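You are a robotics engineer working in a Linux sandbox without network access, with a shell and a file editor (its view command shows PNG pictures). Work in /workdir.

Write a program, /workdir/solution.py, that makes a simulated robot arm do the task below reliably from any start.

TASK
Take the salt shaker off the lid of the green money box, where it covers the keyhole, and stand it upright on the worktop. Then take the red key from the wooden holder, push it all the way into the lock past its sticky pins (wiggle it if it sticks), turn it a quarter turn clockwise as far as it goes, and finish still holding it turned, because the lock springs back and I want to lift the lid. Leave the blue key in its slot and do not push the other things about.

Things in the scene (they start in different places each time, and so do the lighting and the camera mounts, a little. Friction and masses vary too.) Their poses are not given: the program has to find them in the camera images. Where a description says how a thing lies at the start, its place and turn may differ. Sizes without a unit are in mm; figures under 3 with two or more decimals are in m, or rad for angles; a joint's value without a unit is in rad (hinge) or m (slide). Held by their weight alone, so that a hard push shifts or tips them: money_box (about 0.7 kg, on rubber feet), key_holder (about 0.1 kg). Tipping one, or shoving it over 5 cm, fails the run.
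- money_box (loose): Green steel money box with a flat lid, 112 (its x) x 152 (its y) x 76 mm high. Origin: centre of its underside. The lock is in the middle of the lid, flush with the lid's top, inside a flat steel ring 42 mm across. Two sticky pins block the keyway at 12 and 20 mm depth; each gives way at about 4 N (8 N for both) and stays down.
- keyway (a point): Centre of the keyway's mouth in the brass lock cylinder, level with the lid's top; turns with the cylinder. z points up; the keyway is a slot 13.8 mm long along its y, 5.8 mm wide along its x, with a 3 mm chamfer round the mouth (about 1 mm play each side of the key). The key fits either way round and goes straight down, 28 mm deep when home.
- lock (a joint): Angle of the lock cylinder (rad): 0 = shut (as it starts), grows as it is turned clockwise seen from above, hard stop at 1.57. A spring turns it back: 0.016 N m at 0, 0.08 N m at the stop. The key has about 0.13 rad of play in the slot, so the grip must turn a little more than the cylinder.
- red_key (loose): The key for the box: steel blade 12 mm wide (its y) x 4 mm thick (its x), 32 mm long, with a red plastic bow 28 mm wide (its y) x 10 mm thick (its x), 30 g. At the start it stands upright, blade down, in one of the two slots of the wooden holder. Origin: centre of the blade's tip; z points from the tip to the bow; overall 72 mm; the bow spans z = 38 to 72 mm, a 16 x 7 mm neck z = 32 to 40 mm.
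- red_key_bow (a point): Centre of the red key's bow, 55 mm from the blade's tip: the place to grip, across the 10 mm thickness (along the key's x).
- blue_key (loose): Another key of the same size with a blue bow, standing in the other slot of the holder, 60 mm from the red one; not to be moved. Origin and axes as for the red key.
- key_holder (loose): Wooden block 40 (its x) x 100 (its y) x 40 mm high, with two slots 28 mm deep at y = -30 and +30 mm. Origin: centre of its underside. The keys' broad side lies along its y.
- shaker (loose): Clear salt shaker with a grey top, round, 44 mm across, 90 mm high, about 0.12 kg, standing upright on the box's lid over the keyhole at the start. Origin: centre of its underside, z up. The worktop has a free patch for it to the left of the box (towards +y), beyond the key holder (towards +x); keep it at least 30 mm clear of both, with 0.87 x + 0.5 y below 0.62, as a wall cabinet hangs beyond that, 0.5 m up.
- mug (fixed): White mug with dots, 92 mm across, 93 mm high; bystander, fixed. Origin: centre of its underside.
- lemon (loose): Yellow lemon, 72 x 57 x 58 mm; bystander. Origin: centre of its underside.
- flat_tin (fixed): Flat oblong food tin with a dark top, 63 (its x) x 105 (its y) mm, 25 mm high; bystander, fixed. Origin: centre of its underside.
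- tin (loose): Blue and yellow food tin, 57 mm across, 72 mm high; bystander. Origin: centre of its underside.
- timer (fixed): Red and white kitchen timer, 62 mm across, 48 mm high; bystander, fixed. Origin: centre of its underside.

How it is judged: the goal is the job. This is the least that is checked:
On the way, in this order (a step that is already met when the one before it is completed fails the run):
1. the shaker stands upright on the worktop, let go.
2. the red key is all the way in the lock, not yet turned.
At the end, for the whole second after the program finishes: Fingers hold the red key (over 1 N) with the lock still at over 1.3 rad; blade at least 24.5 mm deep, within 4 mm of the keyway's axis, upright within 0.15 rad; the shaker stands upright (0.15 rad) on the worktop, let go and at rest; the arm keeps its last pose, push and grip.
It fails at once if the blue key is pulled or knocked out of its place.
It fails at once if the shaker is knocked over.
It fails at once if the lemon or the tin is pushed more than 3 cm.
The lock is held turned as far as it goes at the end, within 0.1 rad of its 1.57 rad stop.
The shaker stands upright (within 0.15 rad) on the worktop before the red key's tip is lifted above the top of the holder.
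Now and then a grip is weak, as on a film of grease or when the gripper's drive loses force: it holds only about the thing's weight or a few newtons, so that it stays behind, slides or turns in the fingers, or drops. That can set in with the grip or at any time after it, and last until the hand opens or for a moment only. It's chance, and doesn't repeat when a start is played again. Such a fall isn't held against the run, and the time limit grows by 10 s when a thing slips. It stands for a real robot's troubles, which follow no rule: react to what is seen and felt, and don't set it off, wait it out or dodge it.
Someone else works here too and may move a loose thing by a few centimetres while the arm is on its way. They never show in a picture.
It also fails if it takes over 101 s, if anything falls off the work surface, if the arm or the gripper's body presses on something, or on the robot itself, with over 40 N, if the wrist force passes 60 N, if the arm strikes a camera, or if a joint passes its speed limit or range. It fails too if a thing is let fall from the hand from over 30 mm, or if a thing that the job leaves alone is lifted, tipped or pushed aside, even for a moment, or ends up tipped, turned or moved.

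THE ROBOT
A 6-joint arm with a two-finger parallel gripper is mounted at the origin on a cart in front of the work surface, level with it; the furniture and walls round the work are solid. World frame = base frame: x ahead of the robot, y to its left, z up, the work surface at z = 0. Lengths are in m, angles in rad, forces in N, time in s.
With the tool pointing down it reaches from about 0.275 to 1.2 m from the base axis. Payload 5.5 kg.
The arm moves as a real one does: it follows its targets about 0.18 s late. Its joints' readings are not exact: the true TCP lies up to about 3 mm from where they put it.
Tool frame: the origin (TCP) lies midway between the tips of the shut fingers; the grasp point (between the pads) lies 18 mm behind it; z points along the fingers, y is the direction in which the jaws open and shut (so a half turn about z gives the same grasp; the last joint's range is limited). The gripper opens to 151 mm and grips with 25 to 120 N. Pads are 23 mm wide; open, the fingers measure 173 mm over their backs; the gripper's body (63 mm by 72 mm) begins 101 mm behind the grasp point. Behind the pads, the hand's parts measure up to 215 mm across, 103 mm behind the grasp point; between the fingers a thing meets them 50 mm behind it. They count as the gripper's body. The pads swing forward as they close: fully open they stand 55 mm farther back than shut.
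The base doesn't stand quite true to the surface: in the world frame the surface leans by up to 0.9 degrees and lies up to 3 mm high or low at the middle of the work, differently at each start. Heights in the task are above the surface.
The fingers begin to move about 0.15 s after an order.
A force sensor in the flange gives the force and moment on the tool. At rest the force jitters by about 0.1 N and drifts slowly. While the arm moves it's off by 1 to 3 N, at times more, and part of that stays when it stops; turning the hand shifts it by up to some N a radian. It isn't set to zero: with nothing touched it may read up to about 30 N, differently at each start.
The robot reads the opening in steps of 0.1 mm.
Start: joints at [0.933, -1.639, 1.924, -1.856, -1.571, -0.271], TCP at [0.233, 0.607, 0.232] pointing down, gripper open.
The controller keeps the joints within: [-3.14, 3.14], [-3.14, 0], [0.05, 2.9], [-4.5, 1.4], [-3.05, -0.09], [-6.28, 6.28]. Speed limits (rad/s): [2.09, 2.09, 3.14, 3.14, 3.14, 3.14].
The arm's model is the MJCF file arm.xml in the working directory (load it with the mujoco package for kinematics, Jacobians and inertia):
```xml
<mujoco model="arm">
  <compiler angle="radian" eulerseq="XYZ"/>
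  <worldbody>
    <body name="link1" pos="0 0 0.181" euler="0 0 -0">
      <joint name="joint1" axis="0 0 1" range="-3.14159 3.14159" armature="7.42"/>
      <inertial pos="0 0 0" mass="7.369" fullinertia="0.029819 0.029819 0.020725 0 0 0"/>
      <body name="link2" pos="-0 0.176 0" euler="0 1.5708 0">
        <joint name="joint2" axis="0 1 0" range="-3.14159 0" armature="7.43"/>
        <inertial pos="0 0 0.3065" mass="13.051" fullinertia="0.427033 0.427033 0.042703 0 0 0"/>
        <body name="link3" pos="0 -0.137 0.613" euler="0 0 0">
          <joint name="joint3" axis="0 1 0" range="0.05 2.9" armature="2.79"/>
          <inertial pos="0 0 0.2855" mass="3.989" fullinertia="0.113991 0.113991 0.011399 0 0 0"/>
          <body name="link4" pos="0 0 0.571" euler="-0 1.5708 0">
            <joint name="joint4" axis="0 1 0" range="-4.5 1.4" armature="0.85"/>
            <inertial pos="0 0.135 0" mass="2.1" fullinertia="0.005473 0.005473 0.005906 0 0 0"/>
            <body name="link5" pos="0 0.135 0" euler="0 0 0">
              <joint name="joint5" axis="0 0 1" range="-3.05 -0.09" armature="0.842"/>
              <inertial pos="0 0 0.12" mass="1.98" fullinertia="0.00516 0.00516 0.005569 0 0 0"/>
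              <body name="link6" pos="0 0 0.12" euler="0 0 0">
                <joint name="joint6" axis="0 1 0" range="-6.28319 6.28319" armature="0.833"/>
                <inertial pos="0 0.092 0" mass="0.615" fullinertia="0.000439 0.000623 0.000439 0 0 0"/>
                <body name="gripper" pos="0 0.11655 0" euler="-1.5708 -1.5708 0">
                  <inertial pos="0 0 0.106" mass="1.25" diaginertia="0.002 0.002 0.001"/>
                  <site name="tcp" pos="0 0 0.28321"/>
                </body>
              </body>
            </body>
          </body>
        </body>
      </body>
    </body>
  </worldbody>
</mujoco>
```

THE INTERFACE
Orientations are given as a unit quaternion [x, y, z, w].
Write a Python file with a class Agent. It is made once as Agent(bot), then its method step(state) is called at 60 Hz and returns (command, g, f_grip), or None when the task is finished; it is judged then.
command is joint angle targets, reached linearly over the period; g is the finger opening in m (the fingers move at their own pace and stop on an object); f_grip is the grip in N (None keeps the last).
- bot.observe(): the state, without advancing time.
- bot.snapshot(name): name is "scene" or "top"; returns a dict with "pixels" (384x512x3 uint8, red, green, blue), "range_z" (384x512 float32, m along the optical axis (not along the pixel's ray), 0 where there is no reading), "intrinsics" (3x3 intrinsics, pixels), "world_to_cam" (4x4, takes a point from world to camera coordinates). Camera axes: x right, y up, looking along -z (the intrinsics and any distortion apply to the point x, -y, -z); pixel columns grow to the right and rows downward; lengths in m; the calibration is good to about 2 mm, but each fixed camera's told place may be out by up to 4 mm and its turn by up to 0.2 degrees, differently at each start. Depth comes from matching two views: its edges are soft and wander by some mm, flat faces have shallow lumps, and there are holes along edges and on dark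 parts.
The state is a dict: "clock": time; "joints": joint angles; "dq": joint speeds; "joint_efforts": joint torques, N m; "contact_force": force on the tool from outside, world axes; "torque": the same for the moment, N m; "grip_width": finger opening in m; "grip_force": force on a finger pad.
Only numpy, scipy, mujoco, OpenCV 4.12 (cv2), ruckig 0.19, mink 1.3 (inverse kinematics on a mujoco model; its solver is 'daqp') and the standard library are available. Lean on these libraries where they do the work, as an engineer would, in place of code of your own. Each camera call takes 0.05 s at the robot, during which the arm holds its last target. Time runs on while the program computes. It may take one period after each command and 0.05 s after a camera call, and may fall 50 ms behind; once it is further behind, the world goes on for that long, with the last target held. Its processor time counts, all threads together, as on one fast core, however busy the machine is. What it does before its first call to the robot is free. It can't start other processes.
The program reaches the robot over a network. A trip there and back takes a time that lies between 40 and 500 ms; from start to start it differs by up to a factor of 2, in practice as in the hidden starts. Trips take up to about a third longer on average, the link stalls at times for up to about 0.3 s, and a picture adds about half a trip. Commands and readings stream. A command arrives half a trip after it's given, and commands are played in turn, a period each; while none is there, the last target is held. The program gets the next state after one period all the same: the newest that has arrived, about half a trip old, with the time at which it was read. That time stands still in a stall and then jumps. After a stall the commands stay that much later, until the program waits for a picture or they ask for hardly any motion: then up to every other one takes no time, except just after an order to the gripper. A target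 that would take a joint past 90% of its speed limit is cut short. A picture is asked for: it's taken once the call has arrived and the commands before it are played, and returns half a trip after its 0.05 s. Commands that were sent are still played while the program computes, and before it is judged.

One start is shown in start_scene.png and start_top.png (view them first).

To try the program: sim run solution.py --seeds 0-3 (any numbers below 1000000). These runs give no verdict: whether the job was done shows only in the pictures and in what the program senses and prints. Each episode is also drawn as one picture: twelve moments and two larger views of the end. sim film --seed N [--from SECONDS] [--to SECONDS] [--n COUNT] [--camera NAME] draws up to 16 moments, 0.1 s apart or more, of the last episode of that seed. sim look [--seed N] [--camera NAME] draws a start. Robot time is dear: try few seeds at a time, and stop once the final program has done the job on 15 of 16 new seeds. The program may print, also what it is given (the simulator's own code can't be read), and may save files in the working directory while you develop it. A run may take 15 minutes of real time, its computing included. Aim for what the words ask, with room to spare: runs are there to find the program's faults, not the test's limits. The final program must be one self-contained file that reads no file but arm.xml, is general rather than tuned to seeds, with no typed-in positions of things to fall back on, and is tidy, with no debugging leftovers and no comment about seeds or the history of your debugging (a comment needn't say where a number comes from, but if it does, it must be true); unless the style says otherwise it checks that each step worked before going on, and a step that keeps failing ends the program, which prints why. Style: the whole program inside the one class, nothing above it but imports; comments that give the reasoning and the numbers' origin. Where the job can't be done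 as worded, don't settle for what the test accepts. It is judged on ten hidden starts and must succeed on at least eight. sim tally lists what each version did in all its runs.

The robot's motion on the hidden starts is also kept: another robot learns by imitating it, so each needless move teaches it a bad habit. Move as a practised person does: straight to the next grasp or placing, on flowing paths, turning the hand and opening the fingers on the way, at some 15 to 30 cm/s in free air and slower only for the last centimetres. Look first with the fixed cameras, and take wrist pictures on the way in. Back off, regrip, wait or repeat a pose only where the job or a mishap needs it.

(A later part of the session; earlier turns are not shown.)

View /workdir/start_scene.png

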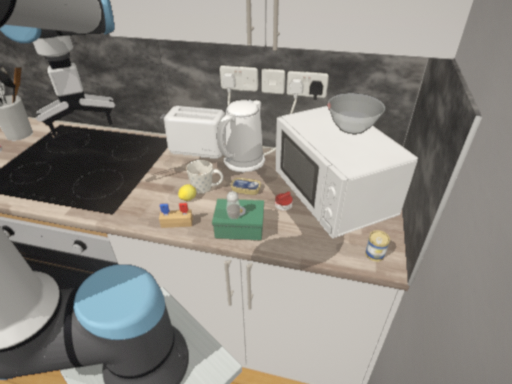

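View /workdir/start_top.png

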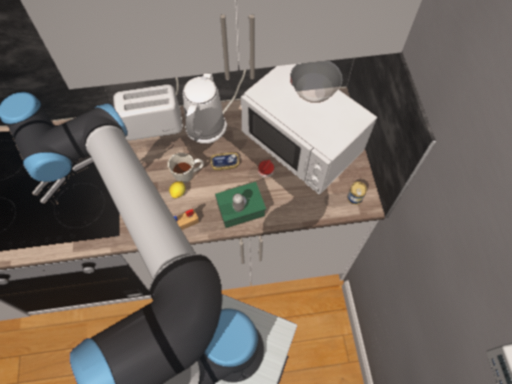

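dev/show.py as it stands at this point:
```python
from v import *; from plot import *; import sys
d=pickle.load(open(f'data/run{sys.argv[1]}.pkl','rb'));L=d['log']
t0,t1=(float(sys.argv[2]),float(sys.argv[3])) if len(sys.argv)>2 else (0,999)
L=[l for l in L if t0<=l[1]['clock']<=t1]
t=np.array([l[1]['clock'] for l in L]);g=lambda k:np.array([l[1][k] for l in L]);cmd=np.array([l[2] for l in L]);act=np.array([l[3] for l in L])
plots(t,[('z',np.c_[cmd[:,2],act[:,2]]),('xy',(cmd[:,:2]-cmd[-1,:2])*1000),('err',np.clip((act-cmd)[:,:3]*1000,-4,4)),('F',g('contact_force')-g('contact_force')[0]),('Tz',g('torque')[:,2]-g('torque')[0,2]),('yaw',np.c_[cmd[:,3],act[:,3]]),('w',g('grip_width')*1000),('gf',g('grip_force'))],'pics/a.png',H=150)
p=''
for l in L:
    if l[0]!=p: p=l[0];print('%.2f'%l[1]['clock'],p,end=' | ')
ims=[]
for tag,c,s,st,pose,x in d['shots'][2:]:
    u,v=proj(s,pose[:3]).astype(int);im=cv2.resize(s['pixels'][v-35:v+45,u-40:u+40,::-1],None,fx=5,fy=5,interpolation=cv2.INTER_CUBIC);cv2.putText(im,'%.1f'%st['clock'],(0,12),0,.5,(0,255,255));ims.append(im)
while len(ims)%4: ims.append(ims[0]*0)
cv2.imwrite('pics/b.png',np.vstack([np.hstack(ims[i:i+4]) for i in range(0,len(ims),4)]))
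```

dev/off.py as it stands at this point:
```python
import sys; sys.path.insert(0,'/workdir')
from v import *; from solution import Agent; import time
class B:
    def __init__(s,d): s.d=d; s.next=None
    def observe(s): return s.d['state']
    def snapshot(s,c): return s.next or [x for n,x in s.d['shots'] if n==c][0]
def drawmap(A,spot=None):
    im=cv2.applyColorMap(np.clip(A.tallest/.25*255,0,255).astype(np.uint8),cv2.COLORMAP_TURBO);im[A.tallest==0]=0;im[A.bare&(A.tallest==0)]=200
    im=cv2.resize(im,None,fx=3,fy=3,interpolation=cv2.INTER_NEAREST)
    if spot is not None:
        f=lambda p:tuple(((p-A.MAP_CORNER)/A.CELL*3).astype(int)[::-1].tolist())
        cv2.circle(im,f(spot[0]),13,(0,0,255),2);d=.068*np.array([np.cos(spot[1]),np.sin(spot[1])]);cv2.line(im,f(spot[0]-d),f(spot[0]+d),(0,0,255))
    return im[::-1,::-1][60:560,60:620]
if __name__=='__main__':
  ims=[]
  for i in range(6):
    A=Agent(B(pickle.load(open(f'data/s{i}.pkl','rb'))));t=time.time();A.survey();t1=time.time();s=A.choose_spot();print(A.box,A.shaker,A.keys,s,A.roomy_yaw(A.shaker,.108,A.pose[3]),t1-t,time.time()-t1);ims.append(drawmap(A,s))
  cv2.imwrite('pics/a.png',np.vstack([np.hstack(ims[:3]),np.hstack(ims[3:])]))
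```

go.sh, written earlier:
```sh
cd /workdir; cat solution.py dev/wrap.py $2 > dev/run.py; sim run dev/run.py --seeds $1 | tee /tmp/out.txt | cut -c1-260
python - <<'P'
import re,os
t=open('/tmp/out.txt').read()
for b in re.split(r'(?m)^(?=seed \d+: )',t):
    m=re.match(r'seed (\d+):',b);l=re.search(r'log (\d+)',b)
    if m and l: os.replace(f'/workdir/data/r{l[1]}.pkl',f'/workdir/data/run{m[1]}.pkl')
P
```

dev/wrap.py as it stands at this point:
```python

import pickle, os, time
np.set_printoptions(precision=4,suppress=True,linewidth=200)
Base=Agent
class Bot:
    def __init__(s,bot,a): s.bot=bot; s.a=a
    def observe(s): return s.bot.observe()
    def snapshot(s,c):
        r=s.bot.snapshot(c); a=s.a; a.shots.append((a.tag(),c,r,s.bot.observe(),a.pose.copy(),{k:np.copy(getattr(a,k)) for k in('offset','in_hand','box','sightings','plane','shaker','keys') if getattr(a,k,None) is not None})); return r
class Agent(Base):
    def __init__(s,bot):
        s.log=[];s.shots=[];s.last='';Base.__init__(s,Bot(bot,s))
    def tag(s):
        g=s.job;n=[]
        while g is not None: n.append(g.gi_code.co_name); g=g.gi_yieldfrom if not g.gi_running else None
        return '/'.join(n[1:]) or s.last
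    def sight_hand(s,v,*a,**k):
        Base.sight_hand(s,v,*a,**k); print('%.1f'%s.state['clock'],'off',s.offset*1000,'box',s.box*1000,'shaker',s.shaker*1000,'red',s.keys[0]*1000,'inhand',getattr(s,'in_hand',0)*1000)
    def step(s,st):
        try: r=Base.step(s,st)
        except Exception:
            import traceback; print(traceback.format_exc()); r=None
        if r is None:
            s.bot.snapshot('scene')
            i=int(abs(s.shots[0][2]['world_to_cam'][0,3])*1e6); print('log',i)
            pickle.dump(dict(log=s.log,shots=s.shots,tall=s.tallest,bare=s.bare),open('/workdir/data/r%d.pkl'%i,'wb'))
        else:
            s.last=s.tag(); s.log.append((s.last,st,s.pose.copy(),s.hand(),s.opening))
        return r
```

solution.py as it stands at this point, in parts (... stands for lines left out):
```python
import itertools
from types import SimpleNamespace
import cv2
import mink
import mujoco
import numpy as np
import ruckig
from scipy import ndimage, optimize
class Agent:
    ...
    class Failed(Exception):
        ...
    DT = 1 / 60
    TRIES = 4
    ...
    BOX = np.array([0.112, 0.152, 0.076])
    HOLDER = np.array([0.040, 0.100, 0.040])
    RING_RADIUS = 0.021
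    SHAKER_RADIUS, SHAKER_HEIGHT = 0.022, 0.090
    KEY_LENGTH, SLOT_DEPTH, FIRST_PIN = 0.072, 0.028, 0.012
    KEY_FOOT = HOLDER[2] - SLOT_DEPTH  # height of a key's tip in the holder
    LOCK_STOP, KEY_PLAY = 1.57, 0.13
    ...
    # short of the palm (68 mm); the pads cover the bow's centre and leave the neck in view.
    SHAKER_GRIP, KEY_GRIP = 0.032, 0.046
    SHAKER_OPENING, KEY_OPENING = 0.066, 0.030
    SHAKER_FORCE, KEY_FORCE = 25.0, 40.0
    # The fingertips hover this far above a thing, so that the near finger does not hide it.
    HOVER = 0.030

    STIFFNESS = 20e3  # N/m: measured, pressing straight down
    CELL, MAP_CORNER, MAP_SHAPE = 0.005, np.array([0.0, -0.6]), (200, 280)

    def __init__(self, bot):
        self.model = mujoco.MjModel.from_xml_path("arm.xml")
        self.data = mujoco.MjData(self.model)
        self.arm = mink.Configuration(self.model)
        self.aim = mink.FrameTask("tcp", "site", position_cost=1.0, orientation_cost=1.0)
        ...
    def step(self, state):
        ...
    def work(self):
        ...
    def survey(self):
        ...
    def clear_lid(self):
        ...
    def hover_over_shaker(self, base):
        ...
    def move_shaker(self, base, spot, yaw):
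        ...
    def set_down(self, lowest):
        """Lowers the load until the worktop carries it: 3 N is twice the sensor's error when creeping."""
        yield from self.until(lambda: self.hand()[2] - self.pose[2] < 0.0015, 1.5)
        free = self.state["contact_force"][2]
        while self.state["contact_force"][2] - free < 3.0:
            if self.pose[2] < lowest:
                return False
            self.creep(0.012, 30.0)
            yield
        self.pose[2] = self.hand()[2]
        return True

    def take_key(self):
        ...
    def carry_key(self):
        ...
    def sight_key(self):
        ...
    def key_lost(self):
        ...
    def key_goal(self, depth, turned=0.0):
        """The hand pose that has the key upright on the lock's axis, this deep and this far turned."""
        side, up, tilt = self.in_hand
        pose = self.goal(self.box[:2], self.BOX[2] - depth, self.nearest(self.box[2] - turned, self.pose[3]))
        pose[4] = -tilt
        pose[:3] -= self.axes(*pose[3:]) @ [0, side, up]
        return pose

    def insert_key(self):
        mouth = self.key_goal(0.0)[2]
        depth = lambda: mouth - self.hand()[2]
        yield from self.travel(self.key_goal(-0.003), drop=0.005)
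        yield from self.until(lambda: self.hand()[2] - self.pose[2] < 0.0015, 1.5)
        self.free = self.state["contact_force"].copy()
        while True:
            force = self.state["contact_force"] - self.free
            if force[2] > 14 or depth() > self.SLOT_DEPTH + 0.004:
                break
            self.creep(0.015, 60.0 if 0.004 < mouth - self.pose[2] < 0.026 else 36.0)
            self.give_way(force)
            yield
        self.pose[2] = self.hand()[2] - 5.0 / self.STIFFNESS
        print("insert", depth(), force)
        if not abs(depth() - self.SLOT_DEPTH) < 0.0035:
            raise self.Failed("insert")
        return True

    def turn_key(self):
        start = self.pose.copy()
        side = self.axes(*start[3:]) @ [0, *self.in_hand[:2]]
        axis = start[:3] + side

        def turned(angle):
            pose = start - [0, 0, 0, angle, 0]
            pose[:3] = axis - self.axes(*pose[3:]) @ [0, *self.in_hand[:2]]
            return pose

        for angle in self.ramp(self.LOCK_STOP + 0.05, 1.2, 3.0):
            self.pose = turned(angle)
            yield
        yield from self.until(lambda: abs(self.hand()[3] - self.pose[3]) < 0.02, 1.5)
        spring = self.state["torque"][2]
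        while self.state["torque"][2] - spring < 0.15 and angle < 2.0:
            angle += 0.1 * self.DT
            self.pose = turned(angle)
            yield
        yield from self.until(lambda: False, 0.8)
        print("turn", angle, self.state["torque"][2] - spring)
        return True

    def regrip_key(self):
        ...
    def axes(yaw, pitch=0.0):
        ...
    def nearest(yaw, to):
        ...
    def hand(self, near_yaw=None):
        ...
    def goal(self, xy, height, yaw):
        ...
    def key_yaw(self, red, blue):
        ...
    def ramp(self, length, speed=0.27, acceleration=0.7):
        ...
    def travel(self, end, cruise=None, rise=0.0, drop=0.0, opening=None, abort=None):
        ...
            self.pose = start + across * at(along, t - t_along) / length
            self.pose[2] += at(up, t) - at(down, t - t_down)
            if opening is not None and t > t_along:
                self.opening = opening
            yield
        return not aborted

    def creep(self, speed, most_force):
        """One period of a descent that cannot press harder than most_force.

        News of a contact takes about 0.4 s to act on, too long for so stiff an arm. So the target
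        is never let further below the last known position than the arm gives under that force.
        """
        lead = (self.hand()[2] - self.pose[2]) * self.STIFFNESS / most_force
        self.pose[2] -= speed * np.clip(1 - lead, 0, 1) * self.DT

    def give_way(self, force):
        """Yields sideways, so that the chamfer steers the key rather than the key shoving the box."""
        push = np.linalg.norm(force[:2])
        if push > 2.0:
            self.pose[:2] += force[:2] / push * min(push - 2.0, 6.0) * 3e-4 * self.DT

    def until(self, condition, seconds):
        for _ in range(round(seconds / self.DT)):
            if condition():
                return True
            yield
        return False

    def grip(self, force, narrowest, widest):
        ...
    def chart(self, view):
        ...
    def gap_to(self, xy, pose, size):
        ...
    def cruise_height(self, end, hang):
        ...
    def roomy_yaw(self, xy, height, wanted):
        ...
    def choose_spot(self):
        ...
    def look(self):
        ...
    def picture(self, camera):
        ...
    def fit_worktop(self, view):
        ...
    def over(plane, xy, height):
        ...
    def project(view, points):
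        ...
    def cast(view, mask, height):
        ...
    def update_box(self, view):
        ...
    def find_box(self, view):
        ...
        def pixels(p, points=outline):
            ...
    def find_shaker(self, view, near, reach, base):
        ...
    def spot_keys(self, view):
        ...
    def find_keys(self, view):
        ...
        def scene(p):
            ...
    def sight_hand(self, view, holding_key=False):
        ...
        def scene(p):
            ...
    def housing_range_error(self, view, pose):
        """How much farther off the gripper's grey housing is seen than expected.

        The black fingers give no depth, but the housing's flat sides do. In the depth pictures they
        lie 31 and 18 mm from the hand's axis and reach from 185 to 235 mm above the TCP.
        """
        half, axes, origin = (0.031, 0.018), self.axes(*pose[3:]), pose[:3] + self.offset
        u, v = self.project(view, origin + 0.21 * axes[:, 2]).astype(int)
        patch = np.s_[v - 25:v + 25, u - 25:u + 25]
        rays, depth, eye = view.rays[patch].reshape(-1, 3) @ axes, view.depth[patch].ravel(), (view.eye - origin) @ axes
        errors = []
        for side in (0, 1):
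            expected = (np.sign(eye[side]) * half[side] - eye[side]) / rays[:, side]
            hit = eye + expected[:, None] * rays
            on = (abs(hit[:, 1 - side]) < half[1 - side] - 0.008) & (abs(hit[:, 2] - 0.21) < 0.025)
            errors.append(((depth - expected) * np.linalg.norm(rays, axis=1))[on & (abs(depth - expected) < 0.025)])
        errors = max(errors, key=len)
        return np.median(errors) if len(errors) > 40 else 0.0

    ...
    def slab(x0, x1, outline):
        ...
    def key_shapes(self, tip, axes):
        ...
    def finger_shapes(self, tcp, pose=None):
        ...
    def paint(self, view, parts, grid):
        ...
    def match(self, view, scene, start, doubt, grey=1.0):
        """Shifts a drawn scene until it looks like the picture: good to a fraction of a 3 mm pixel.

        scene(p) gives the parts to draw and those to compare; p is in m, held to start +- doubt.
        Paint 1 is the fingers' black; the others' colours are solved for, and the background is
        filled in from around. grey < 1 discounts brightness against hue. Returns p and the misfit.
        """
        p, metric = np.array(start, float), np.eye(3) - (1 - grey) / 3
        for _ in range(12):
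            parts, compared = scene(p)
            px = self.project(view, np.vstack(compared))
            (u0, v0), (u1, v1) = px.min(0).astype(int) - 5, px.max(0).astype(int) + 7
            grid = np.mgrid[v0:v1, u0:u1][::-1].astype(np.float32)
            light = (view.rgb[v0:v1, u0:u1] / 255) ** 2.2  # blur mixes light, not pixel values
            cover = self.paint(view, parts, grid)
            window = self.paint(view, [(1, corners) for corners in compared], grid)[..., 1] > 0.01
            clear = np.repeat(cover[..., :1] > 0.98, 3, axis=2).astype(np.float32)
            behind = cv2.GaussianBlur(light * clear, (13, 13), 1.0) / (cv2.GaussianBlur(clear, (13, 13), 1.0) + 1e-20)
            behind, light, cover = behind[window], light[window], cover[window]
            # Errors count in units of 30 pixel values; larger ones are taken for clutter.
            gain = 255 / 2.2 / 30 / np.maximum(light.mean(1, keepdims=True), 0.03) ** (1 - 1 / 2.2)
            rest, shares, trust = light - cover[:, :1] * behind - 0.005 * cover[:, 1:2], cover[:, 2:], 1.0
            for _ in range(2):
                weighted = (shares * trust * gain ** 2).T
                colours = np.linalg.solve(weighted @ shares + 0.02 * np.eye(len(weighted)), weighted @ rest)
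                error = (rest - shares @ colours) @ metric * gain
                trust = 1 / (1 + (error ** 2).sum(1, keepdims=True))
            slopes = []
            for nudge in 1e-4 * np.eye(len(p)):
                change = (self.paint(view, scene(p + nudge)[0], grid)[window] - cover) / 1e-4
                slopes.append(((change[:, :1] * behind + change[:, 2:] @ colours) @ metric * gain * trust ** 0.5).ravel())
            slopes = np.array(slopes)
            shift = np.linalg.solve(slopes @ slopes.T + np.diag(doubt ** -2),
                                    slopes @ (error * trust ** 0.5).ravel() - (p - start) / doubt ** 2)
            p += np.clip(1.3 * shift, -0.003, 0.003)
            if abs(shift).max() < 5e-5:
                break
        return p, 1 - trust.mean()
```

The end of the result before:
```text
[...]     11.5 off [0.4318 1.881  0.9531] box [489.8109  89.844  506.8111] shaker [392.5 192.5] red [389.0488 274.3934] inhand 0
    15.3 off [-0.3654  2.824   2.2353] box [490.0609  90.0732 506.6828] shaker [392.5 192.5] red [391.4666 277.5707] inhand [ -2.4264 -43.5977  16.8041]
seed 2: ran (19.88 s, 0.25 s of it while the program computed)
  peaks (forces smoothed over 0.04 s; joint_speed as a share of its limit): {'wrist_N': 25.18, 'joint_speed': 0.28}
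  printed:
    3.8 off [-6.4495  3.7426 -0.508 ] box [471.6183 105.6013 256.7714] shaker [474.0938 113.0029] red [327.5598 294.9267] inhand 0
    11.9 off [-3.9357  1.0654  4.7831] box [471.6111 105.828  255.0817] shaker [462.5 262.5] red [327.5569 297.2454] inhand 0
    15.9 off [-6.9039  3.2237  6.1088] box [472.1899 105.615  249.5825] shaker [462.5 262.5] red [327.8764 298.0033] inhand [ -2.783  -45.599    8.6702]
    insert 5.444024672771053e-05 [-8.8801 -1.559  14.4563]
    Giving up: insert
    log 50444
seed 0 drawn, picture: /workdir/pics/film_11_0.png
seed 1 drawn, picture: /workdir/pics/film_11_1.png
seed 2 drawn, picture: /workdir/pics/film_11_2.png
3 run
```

```bash
cd /workdir; python dev/show.py 0
```

View /workdir/pics/a.png

View /workdir/pics/b.png

```text
0.00 clear_lid/hover_over_shaker/travel | 3.23 clear_lid/hover_over_shaker/look/until | 3.46 clear_lid/move_shaker/travel | 4.69 clear_lid/move_shaker/grip/until | 5.38 clear_lid/move_shaker/travel | 7.58 clear_lid/move_shaker/set_down/until | 8.02 clear_lid/move_shaker/set_down | 9.44 clear_lid/move_shaker/until | 9.88 take_key/travel | 11.61 take_key/look/until | 11.82 take_key/travel | 12.98 take_key/grip/until | 13.64 carry_key/travel | 15.99 carry_key/sight_key/look/until | 16.20 insert_key/travel | 17.18 insert_key/until | 17.50 insert_key |
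```

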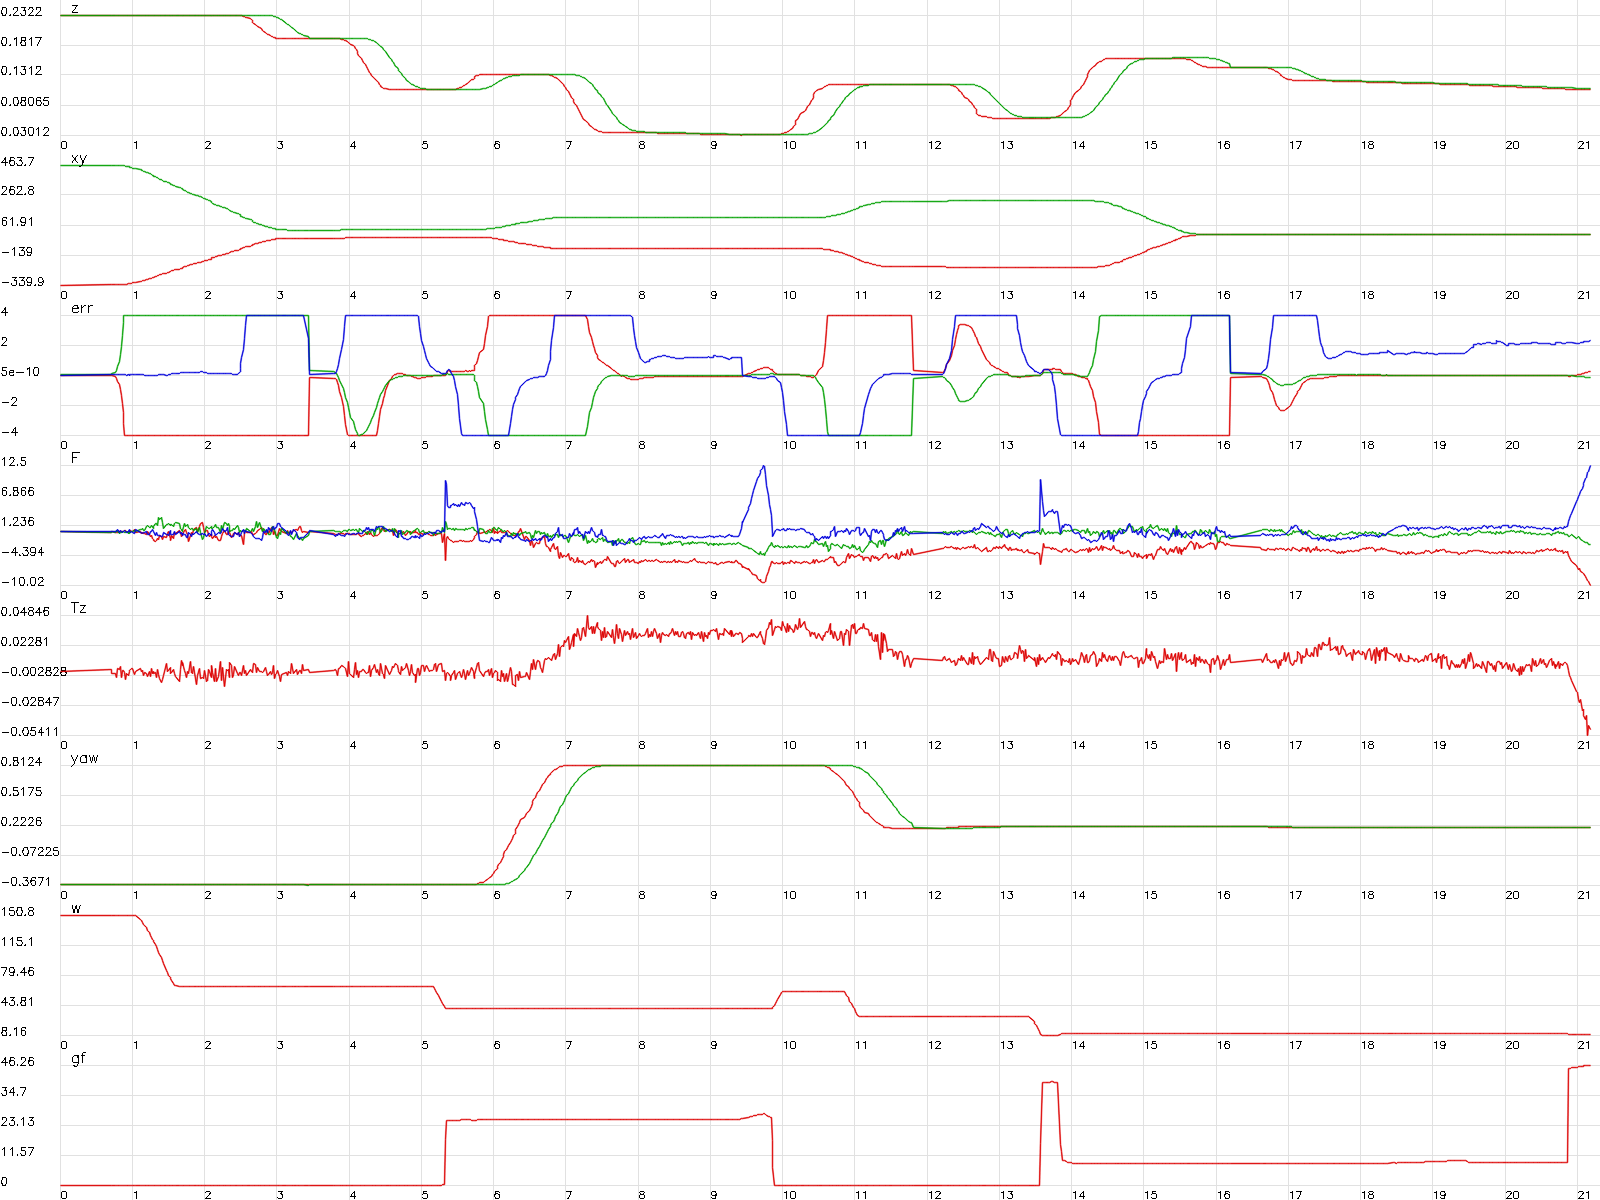

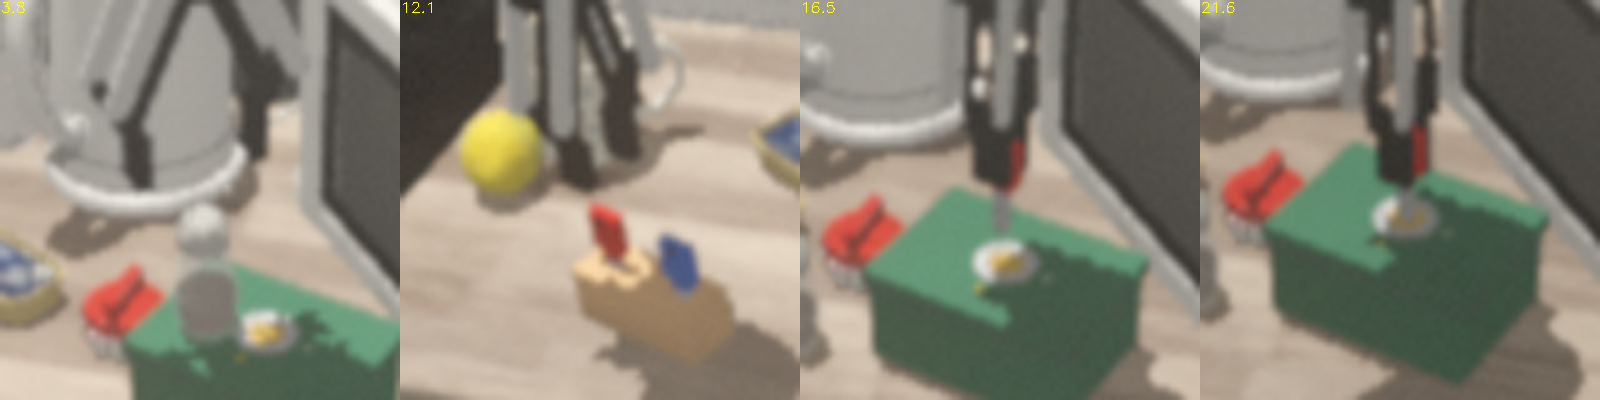

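```bash
cd /workdir; python dev/show.py 2 11 30; cp pics/a.png pics/c.png
cat > dev/replay.py <<'E'
from off import *
def replay(seed,ims=None):
    d=pickle.load(open(f'data/run{seed}.pkl','rb'));b=B({'state':d['shots'][0][3],'shots':[(s[1],s[2]) for s in d['shots']]});A=Agent(b);A.survey()
    calls=[];m=A.match
    def match(view,scene,*a,**k):
        r=m(view,scene,*a,**k);calls.append((scene(r[0])[0],r[1]));return r
    A.match=match
    for tag,c,s,st,pose,x in d['shots'][2:]:
        b.next=s;A.state=st;A.pose=pose;v=A.picture('scene');calls.clear();hold=.006<st['grip_width']<.013
        if hold and not hasattr(A,'in_hand'): A.in_hand=np.array([0,-.046,0])
        t=time.time();bx=A.find_box(v);A.box=bx if bx is not None else A.box;A.sight_hand(v,hold);k=None
        if .02<st['grip_width']<.04: k=A.find_keys(v)
        print(seed,'%.1f'%st['clock'],'off',A.offset*1000,'rng %.1f'%(1000*A.housing_range_error(v,A.hand())),'box',A.box*1000,A.in_hand*1000 if hold else '',k[0]*1000 if k else '',np.array([c[1] for c in calls]),'%.2f'%(time.time()-t))
        if ims is not None:
            u,w=proj(s,pose[:3]).astype(int);Z=10;o=np.array([u-20,w-18]);im=cv2.resize(s['pixels'][o[1]:o[1]+48,o[0]:o[0]+40,::-1],None,fx=Z,fy=Z,interpolation=cv2.INTER_CUBIC)
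            f=lambda P:((A.project(v,P)-o+.5)*Z).astype(np.int32)
            for parts,_ in calls:
                for n,P in parts: cv2.polylines(im,[cv2.convexHull(f(P))],True,(0,255,255) if n==1 else (255,255,0),1)
            a=np.linspace(0,6.28,30);cv2.polylines(im,[f(A.over(A.plane,A.box[:2]+.021*np.c_[np.cos(a),np.sin(a)],.076))],True,(255,0,255),1)
            cv2.polylines(im,[f(A.over(A.plane,A.box[:2]+np.array([[-1,-1],[-1,1],[1,1],[1,-1]])*[.0029,.0069]@A.axes(A.box[2])[:2,:2].T,.076))],True,(255,0,255),1)
            cv2.putText(im,'%s %.1f'%(seed,st['clock']),(0,12),0,.5,(0,255,255));ims.append(im)
    return A
if __name__=='__main__':
    ims=[]
    for s in sys.argv[1:]:
        replay(s,ims)
        while len(ims)%4: ims.append(ims[0]*0)
    cv2.imwrite('pics/b.png',np.vstack([np.hstack(ims[i:i+4]) for i in range(0,len(ims),4)]))
E
python dev/replay.py 0 2
```

View /workdir/pics/c.png

View /workdir/pics/b.png

View /workdir/pics/film_11_1.png

```text
11.01 take_key/travel | 11.32 take_key/look/until | 11.57 take_key/travel | 12.67 take_key/grip/until | 13.34 carry_key/travel | 15.32 carry_key/sight_key/look/until | 15.57 insert_key/travel | 16.48 insert_key/until | 16.79 insert_key | 0 3.8 off [-7.7669 -3.3791  8.9424] rng -1.0 box [566.1712 137.3373 197.987 ]   [0.3862] 0.04
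0 12.1 off [-4.3636 -4.9555  9.8034] rng -0.3 box [566.4407 137.4135 204.5676]  [346.4892 362.0642] [0.4054 0.051 ] 0.10
0 16.5 off [-7.3418 -3.2238 10.8756] rng -3.0 box [566.3135 137.3968 195.0728] [ -1.2902 -46.9693  25.8815]  [0.2748] 0.09
0 21.6 off [-6.9602 -4.4603 11.757 ] rng -3.0 box [566.3333 137.5787 196.1118] [  0.2359 -40.3483  21.9874]  [0.3001] 0.09
2 3.8 off [-6.4495  3.7426 -0.508 ] rng -0.2 box [471.6111 105.828  255.0817]   [0.1476] 0.05
2 11.9 off [-3.9357  1.0654  4.7831] rng -4.3 box [472.204  105.7444 253.0907]  [327.8764 298.0033] [0.2216 0.0872] 0.10
2 15.9 off [-6.9039  3.2237  6.1088] rng -2.5 box [472.1899 105.615  249.5825] [ -2.783  -45.599    8.6702]  [0.1486] 0.07
2 18.4 off [-7.2147  2.2313  5.9023] rng -1.8 box [471.9947 106.0498 252.7567] [ -2.4327 -45.3309  16.2262]  [0.1915] 0.09
```

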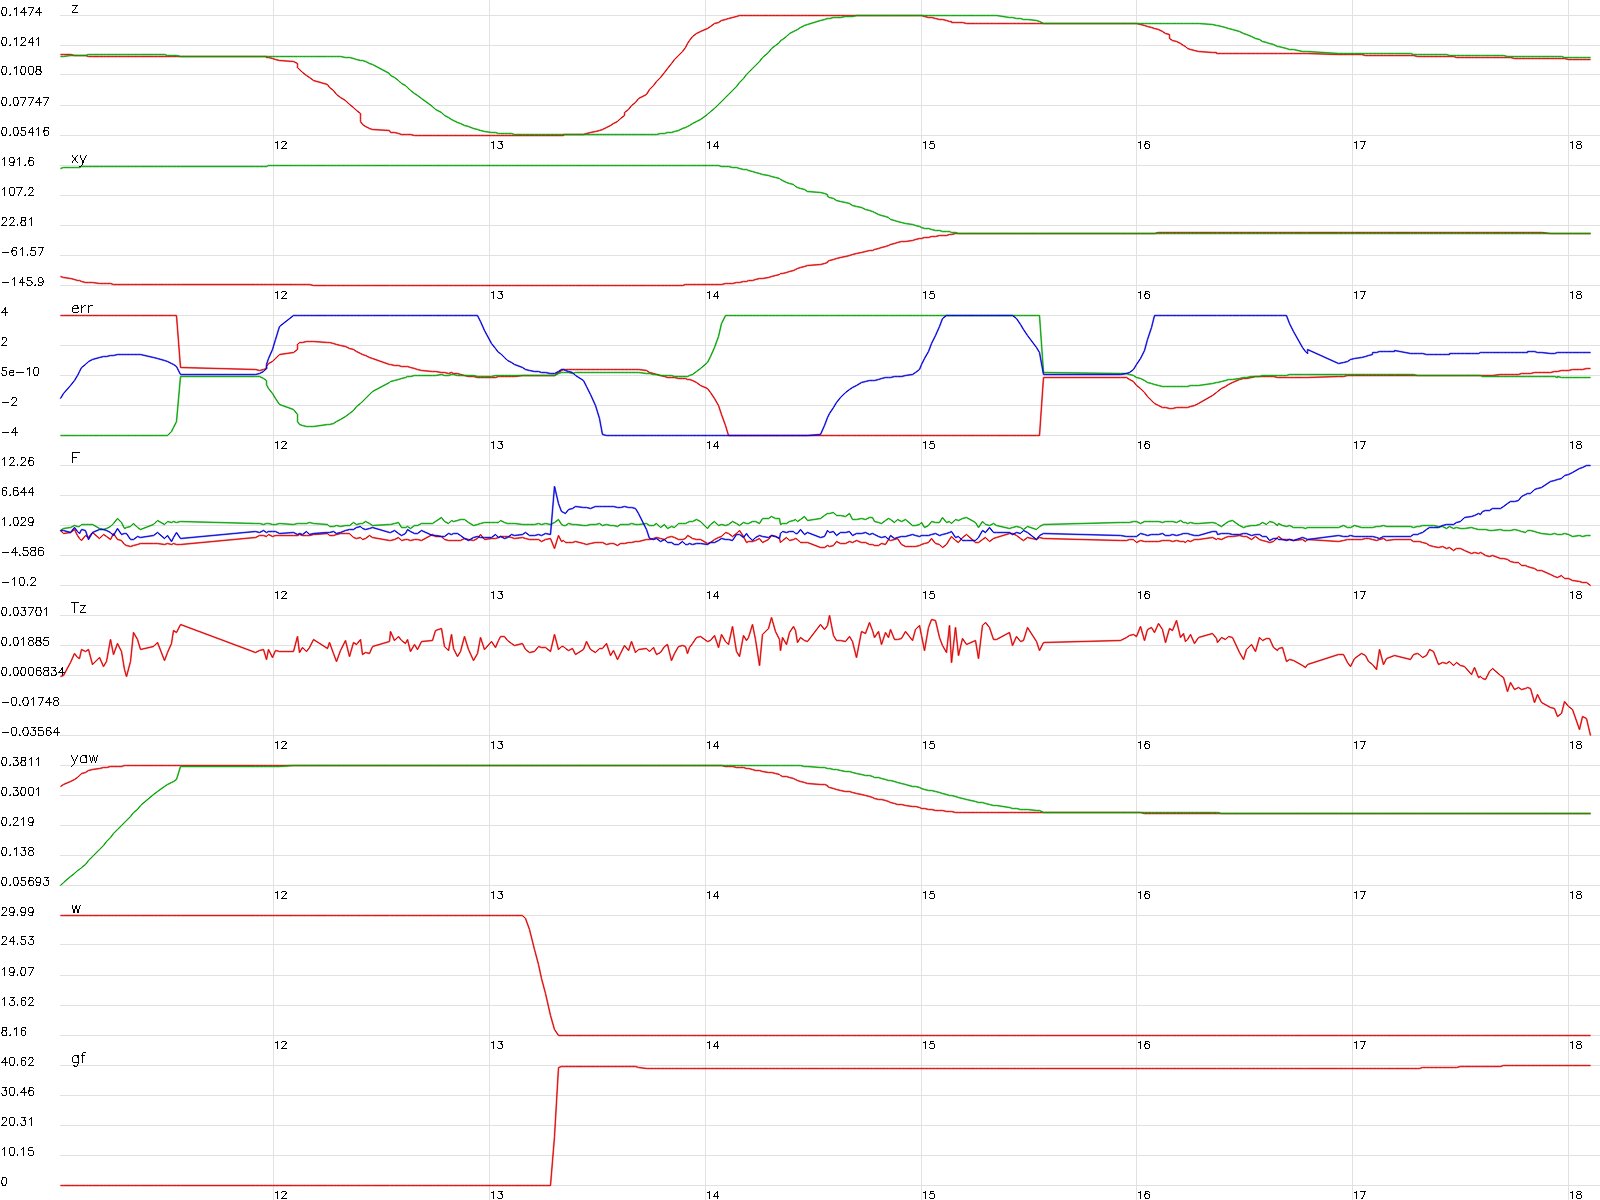

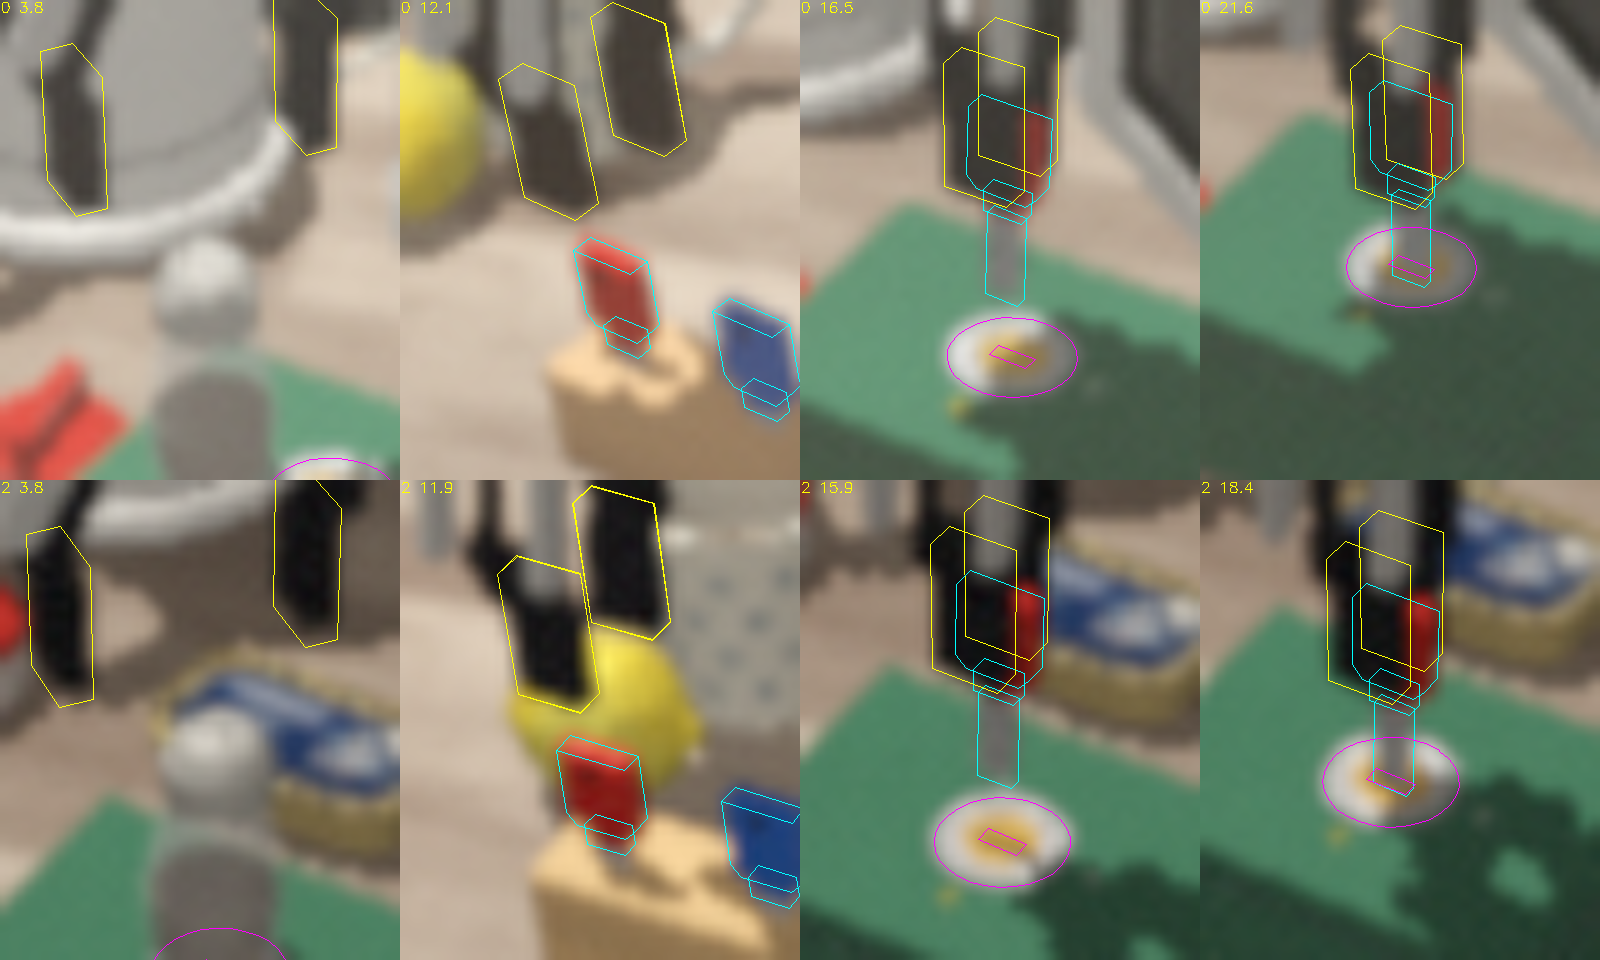

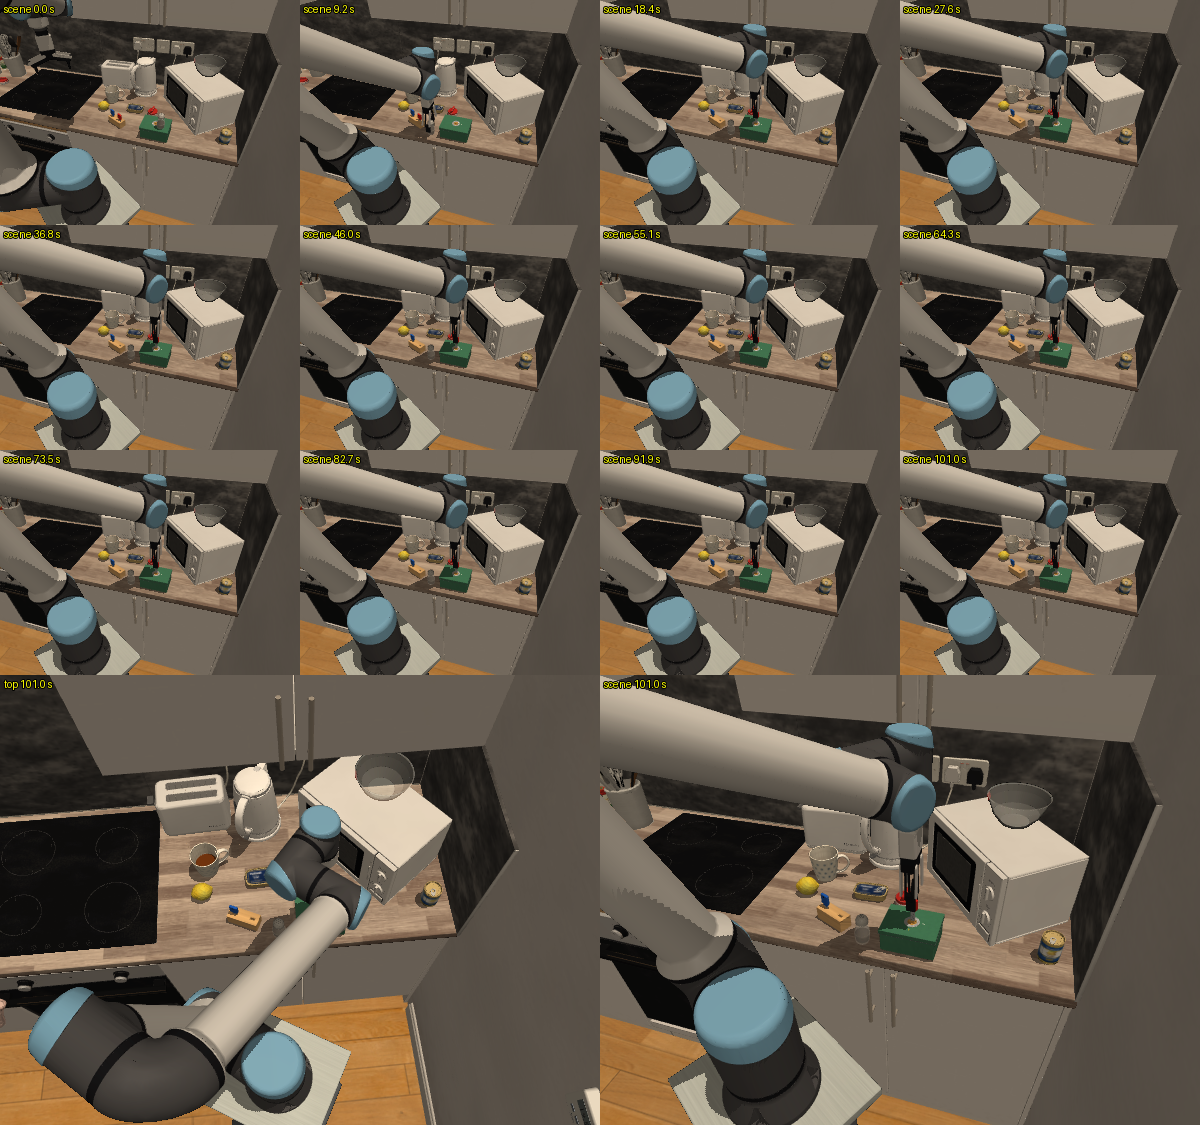

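```bash
cd /workdir; python - <<'E'
s=open('solution.py').read()
# finger colour is solved for like the others
s=s.replace("rest, shares, trust = light - cover[:, :1] * behind - 0.005 * cover[:, 1:2], cover[:, 2:], 1.0","rest, shares, trust = light - cover[:, :1] * behind, cover[:, 1:], 1.0").replace("change[:, 2:] @ colours","change[:, 1:] @ colours")
s=s.replace("Paint 1 is the fingers' black; the others' colours are solved for, and the background is\n        filled in from around.","The paints' colours are solved for, and the background is filled in from\n        around.")
i=s.index("    def creep(");j=s.index("    def until(")
s=s[:i]+'''    def creep(self, lead):
        """One period of a descent whose target stays within `lead` of the last known position.

        News of a contact takes about 0.4 s to act on, too long for an arm that builds 14 to 20 N
        for each mm it is held back. Limiting the lead limits the force, whatever the network does.
        """
        behind = self.hand()[2] - self.pose[2]
        self.pose[2] -= 0.03 * np.clip(1 - behind / lead, -1, 1) * self.DT

    def give_way(self, force):
        """Yields sideways, so that the chamfer steers the key rather than the key shoving the box."""
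        push = np.linalg.norm(force[:2])
        if push > 1.5:
            self.pose[:2] += force[:2] / push * min(push - 1.5, 8.0) * 3e-4 * self.DT

'''+s[j:]
s=s.replace("self.creep(0.012, 30.0)","self.creep(0.0015)")
i=s.index("    def insert_key(");j=s.index("    def turn_key(")
s=s[:i]+'''    def insert_key(self):
        mouth = self.key_goal(0.0)[2]
        yield from self.travel(self.key_goal(-0.003), drop=0.005)
        yield from self.until(lambda: self.hand()[2] - self.pose[2] < 0.0015, 1.5)
        free = self.state["contact_force"].copy()
        best, since = -1.0, self.state["clock"]
        while best < self.SLOT_DEPTH + 0.014 and self.state["clock"] - since < 1.0:
            force, depth = self.state["contact_force"] - free, mouth - self.hand()[2]
            if depth > best + 0.0003:
                best, since = depth, self.state["clock"]
            self.creep(0.001 if force[2] > 9 else 0.0035 if 0.003 < depth < 0.023 else 0.002)
            self.give_way(force)
            yield
        self.pose[2] = self.hand()[2] - 0.0003
        print("insert", depth, force, self.hand() - self.key_goal(depth))
        if depth < self.SLOT_DEPTH - 0.0035:
            raise self.Failed("insert")
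        return True

'''+s[j:]
s=s.replace('''    STIFFNESS = 20e3  # N/m: measured, pressing straight down\n''','')
s=s.replace("(0.031, 0.018)","(0.035, 0.018)")
open('solution.py','w').write(s)
s=open('dev/wrap.py').read()
s=s.replace("        if r is None:","        if r is None or st['clock']>70:\n            r=None")
open('dev/wrap.py','w').write(s)
E
cat > dev/cal.py <<'E'
Wrapped=Agent
class Agent(Wrapped):
    def touch(s,name):
        yield from s.until(lambda:False,.5); f=s.state['contact_force'][2]; z=s.pose[2]
        while s.state['contact_force'][2]-f<2.5 and s.pose[2]>z-.015:
            s.creep(.0012); yield
        print('TOUCH',name,s.hand(),'believed lid',s.goal(s.hand()[:2]+s.offset[:2],.076,0)[2],s.state['grip_force'])
    def take_key(s):
        d=s.axes(s.box[2])[:2,:2]@[-.03,0]
        e=s.goal(s.box[:2]+d,.115,s.nearest(-.4,s.pose[3])); yield from s.travel(e,rise=.08,opening=.03)
        for y in (0,.55,.55):
            e[3]+=y; yield from s.travel(e); v=yield from s.look(); s.sight_hand(v)
        s.opening=0.002; e=s.goal(s.box[:2]+d,.083,e[3]); yield from s.travel(e); yield from s.touch('finger')
        yield from s.travel(s.pose+[0,0,.02,0,0])
        yield from Wrapped.take_key(s)
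    def hover_over_shaker(s,base):
        yield from Wrapped.hover_over_shaker(s,base)
        if s.box[1]<.095:
            for h in (.07,.06,.052,.044,.036,.026):
                s.opening=.055; yield from s.until(lambda:False,.5); yield from s.travel(s.goal(s.shaker,base+h,s.pose[3])); yield from s.grip(25,.02,.05); yield from s.until(lambda:False,.2); print('PROFILE',h,s.state['grip_width'],s.state['grip_force'])
            s.opening=.06; yield from s.until(lambda:False,.6)
E
bash dev/go.sh 1-4 dev/cal.py
```

```text
seed 1: ran (50.08 s, 0.34 s of it while the program computed)
  peaks (forces smoothed over 0.04 s; joint_speed as a share of its limit): {'wrist_N': 24.34, 'joint_speed': 0.44}
  printed:
    4.0 off [0.5585 4.0724 1.2072] box [489.8843  90.1216 506.1646] shaker [487.6552  52.7957] red [389.2538 275.0191] inhand 0
    PROFILE 0.07 0.031926 24.80371086850937
    PROFILE 0.06 0.032946 23.686261238437673
    PROFILE 0.052 0.034884 23.999702121375748
    PROFILE 0.044 0.03672 24.948375482345
    PROFILE 0.036 0.038964 24.966459690604097
    PROFILE 0.026 0.040188 24.860292096273042
    22.8 off [0.5018 3.9478 1.0754] box [490.0714  89.9438 503.1523] shaker [392.5 197.5] red [389.2393 274.3278] inhand 0
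    24.3 off [ 0.5331  1.5273 -0.2952] box [490.0714  89.9438 503.1523] shaker [392.5 197.5] red [389.2393 274.3278] inhand 0
    25.9 off [2.2969 2.7327 1.1398] box [490.0714  89.9438 503.1523] shaker [392.5 197.5] red [389.2393 274.3278] inhand 0
    TOUCH finger [ 0.4615  0.0727  0.0768  0.7    -0.0001] believed lid 0.07002609260633431 1.518610502971569
    29.7 off [1.0681 2.3167 0.3538] box [490.0714  89.9438 503.1523] shaker [392.5 197.5] red [389.2393 274.3278] inhand 0
    33.7 off [0.731  3.7619 0.4183] box [490.1165  90.1243 504.392 ] shaker [392.5 197.5] red [391.5595 277.7215] inhand [ -2.382  -44.5412  13.3511]
    insert 0.025603620711644473 [-1.422  -0.0179 13.756 ] [-0.0034 -0.0016  0.      0.     -0.0014]
    turn 1.8816666666666724 0.2611047429899478
    Done: the key is home and held against the lock's stop.
    log 54043
seed 2: ran (39.91 s, 0.05 s of it while the program computed)
  peaks (forces smoothed over 0.04 s; joint_speed as a share of its limit): {'wrist_N': 29.45, 'joint_speed': 0.38}
  printed:
    3.7 off [-6.4707  3.6164 -0.7051] box [471.6183 105.6013 256.7714] shaker [474.0938 113.0029] red [327.5598 294.9267] inhand 0
    11.7 off [-5.2393  4.303   2.0157] box [471.4515 105.5634 251.3779] shaker [457.5 262.5] red [327.2928 295.9854] inhand 0
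    13.3 off [-5.6653  3.2595  3.4294] box [471.4515 105.5634 251.3779] shaker [457.5 262.5] red [327.2928 295.9854] inhand 0
    14.8 off [-5.2061  3.7482  3.8065] box [471.4515 105.5634 251.3779] shaker [457.5 262.5] red [327.2928 295.9854] inhand 0
    TOUCH finger [ 0.4476  0.0944  0.0746  0.7    -0.    ] believed lid 0.07086896834960844 1.9655998181769974
    19.9 off [-3.8955  1.1433  3.9778] box [471.4515 105.5634 251.3779] shaker [457.5 262.5] red [327.2928 295.9854] inhand 0
    23.8 off [-6.1431  4.1253  5.0963] box [472.1961 105.7633 252.2936] shaker [457.5 262.5] red [327.9641 298.1628] inhand [ -3.08   -46.2731   3.9469]
    insert 0.02658852513084793 [-1.3934  0.8147 13.932 ] [-0.0021 -0.0002  0.      0.     -0.0008]
    turn 1.8733333333333388 0.2585402166122952
    Done: the key is home and held against the lock's stop.
    log 50444
seed 3: ran (35.63 s, 0.22 s of it while the program computed)
  peaks (forces smoothed over 0.04 s; joint_speed as a share of its limit): {'wrist_N': 20.03, 'joint_speed': 0.38}
  printed:
    3.3 off [-5.7172 -0.4716  4.4231] box [451.6126 180.9324 548.591 ] shaker [471.5118 154.7847] red [514.77  307.613] inhand 0
    11.4 off [-5.5895 -1.8653  4.6627] box [452.0013 180.2819 542.5425] shaker [392.5 312.5] red [516.524  310.2108] inhand 0
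    12.8 off [-5.5885 -2.4236  5.0243] box [452.0013 180.2819 542.5425] shaker [392.5 312.5] red [516.524  310.2108] inhand 0
    14.2 off [-5.7482 -1.3692  5.1998] box [452.0013 180.2819 542.5425] shaker [392.5 312.5] red [516.524  310.2108] inhand 0
    TOUCH finger [ 0.4321  0.1662  0.0726  0.7    -0.    ] believed lid 0.06843114115925032 1.3285711183561943
    18.5 off [-6.1854 -1.6105  4.7064] box [452.0013 180.2819 542.5425] shaker [392.5 312.5] red [516.524  310.2108] inhand 0
    22.0 off [-5.2046 -0.9297  5.4971] box [451.8476 180.9686 545.014 ] shaker [392.5 312.5] red [516.3743 310.8308] inhand [  0.3836 -45.2442  35.941 ]
    insert 0.02547718106216526 [-1.5647 -0.3222 13.7397] [-0.0006 -0.0006  0.      0.     -0.001 ]
    turn 1.8700000000000054 0.23832874478185706
    Done: the key is home and held against the lock's stop.
    log 65100
seed 4: ran (39.99 s, 0.38 s of it while the program computed)
  peaks (forces smoothed over 0.04 s; joint_speed as a share of its limit): {'wrist_N': 27.47, 'joint_speed': 0.4}
  printed:
    3.5 off [-10.0907  -0.5077   5.5282] box [550.6132 186.2964 256.4069] shaker [556.0612 186.9265] red [382.2423 305.4582] inhand 0
    12.0 off [-9.5481 -1.4309  6.0551] box [550.7307 186.505  252.2197] shaker [417.5 227.5] red [381.5379 306.4848] inhand 0
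    13.4 off [-10.2008  -2.4969   8.2928] box [550.7307 186.505  252.2197] shaker [417.5 227.5] red [381.5379 306.4848] inhand 0
    14.8 off [-9.6485 -1.5244  7.6001] box [550.7307 186.505  252.2197] shaker [417.5 227.5] red [381.5379 306.4848] inhand 0
    TOUCH finger [ 0.5313  0.1805  0.0785  0.7    -0.    ] believed lid 0.07461360820062274 1.626727237016894
    19.3 off [-8.7242 -3.3023  6.6137] box [550.7307 186.505  252.2197] shaker [417.5 227.5] red [381.5379 306.4848] inhand 0
    23.1 off [-10.1917  -1.893    8.1861] box [550.919  186.4721 255.4156] shaker [417.5 227.5] red [382.9507 307.8175] inhand [  0.4616 -46.1869  17.7007]
    insert 0.03428239182844431 [-2.2543 -0.6348 12.8837] [-0.0019 -0.001   0.      0.     -0.0005]
    turn 1.8866666666666725 0.24441042488576664
    Done: the key is home and held against the lock's stop.
    log 57778
seed 1 drawn, picture: /workdir/pics/film_15_1.png
seed 2 drawn, picture: /workdir/pics/film_15_2.png
seed 3 drawn, picture: /workdir/pics/film_15_3.png
seed 4 drawn, picture: /workdir/pics/film_15_4.png
4 run
```

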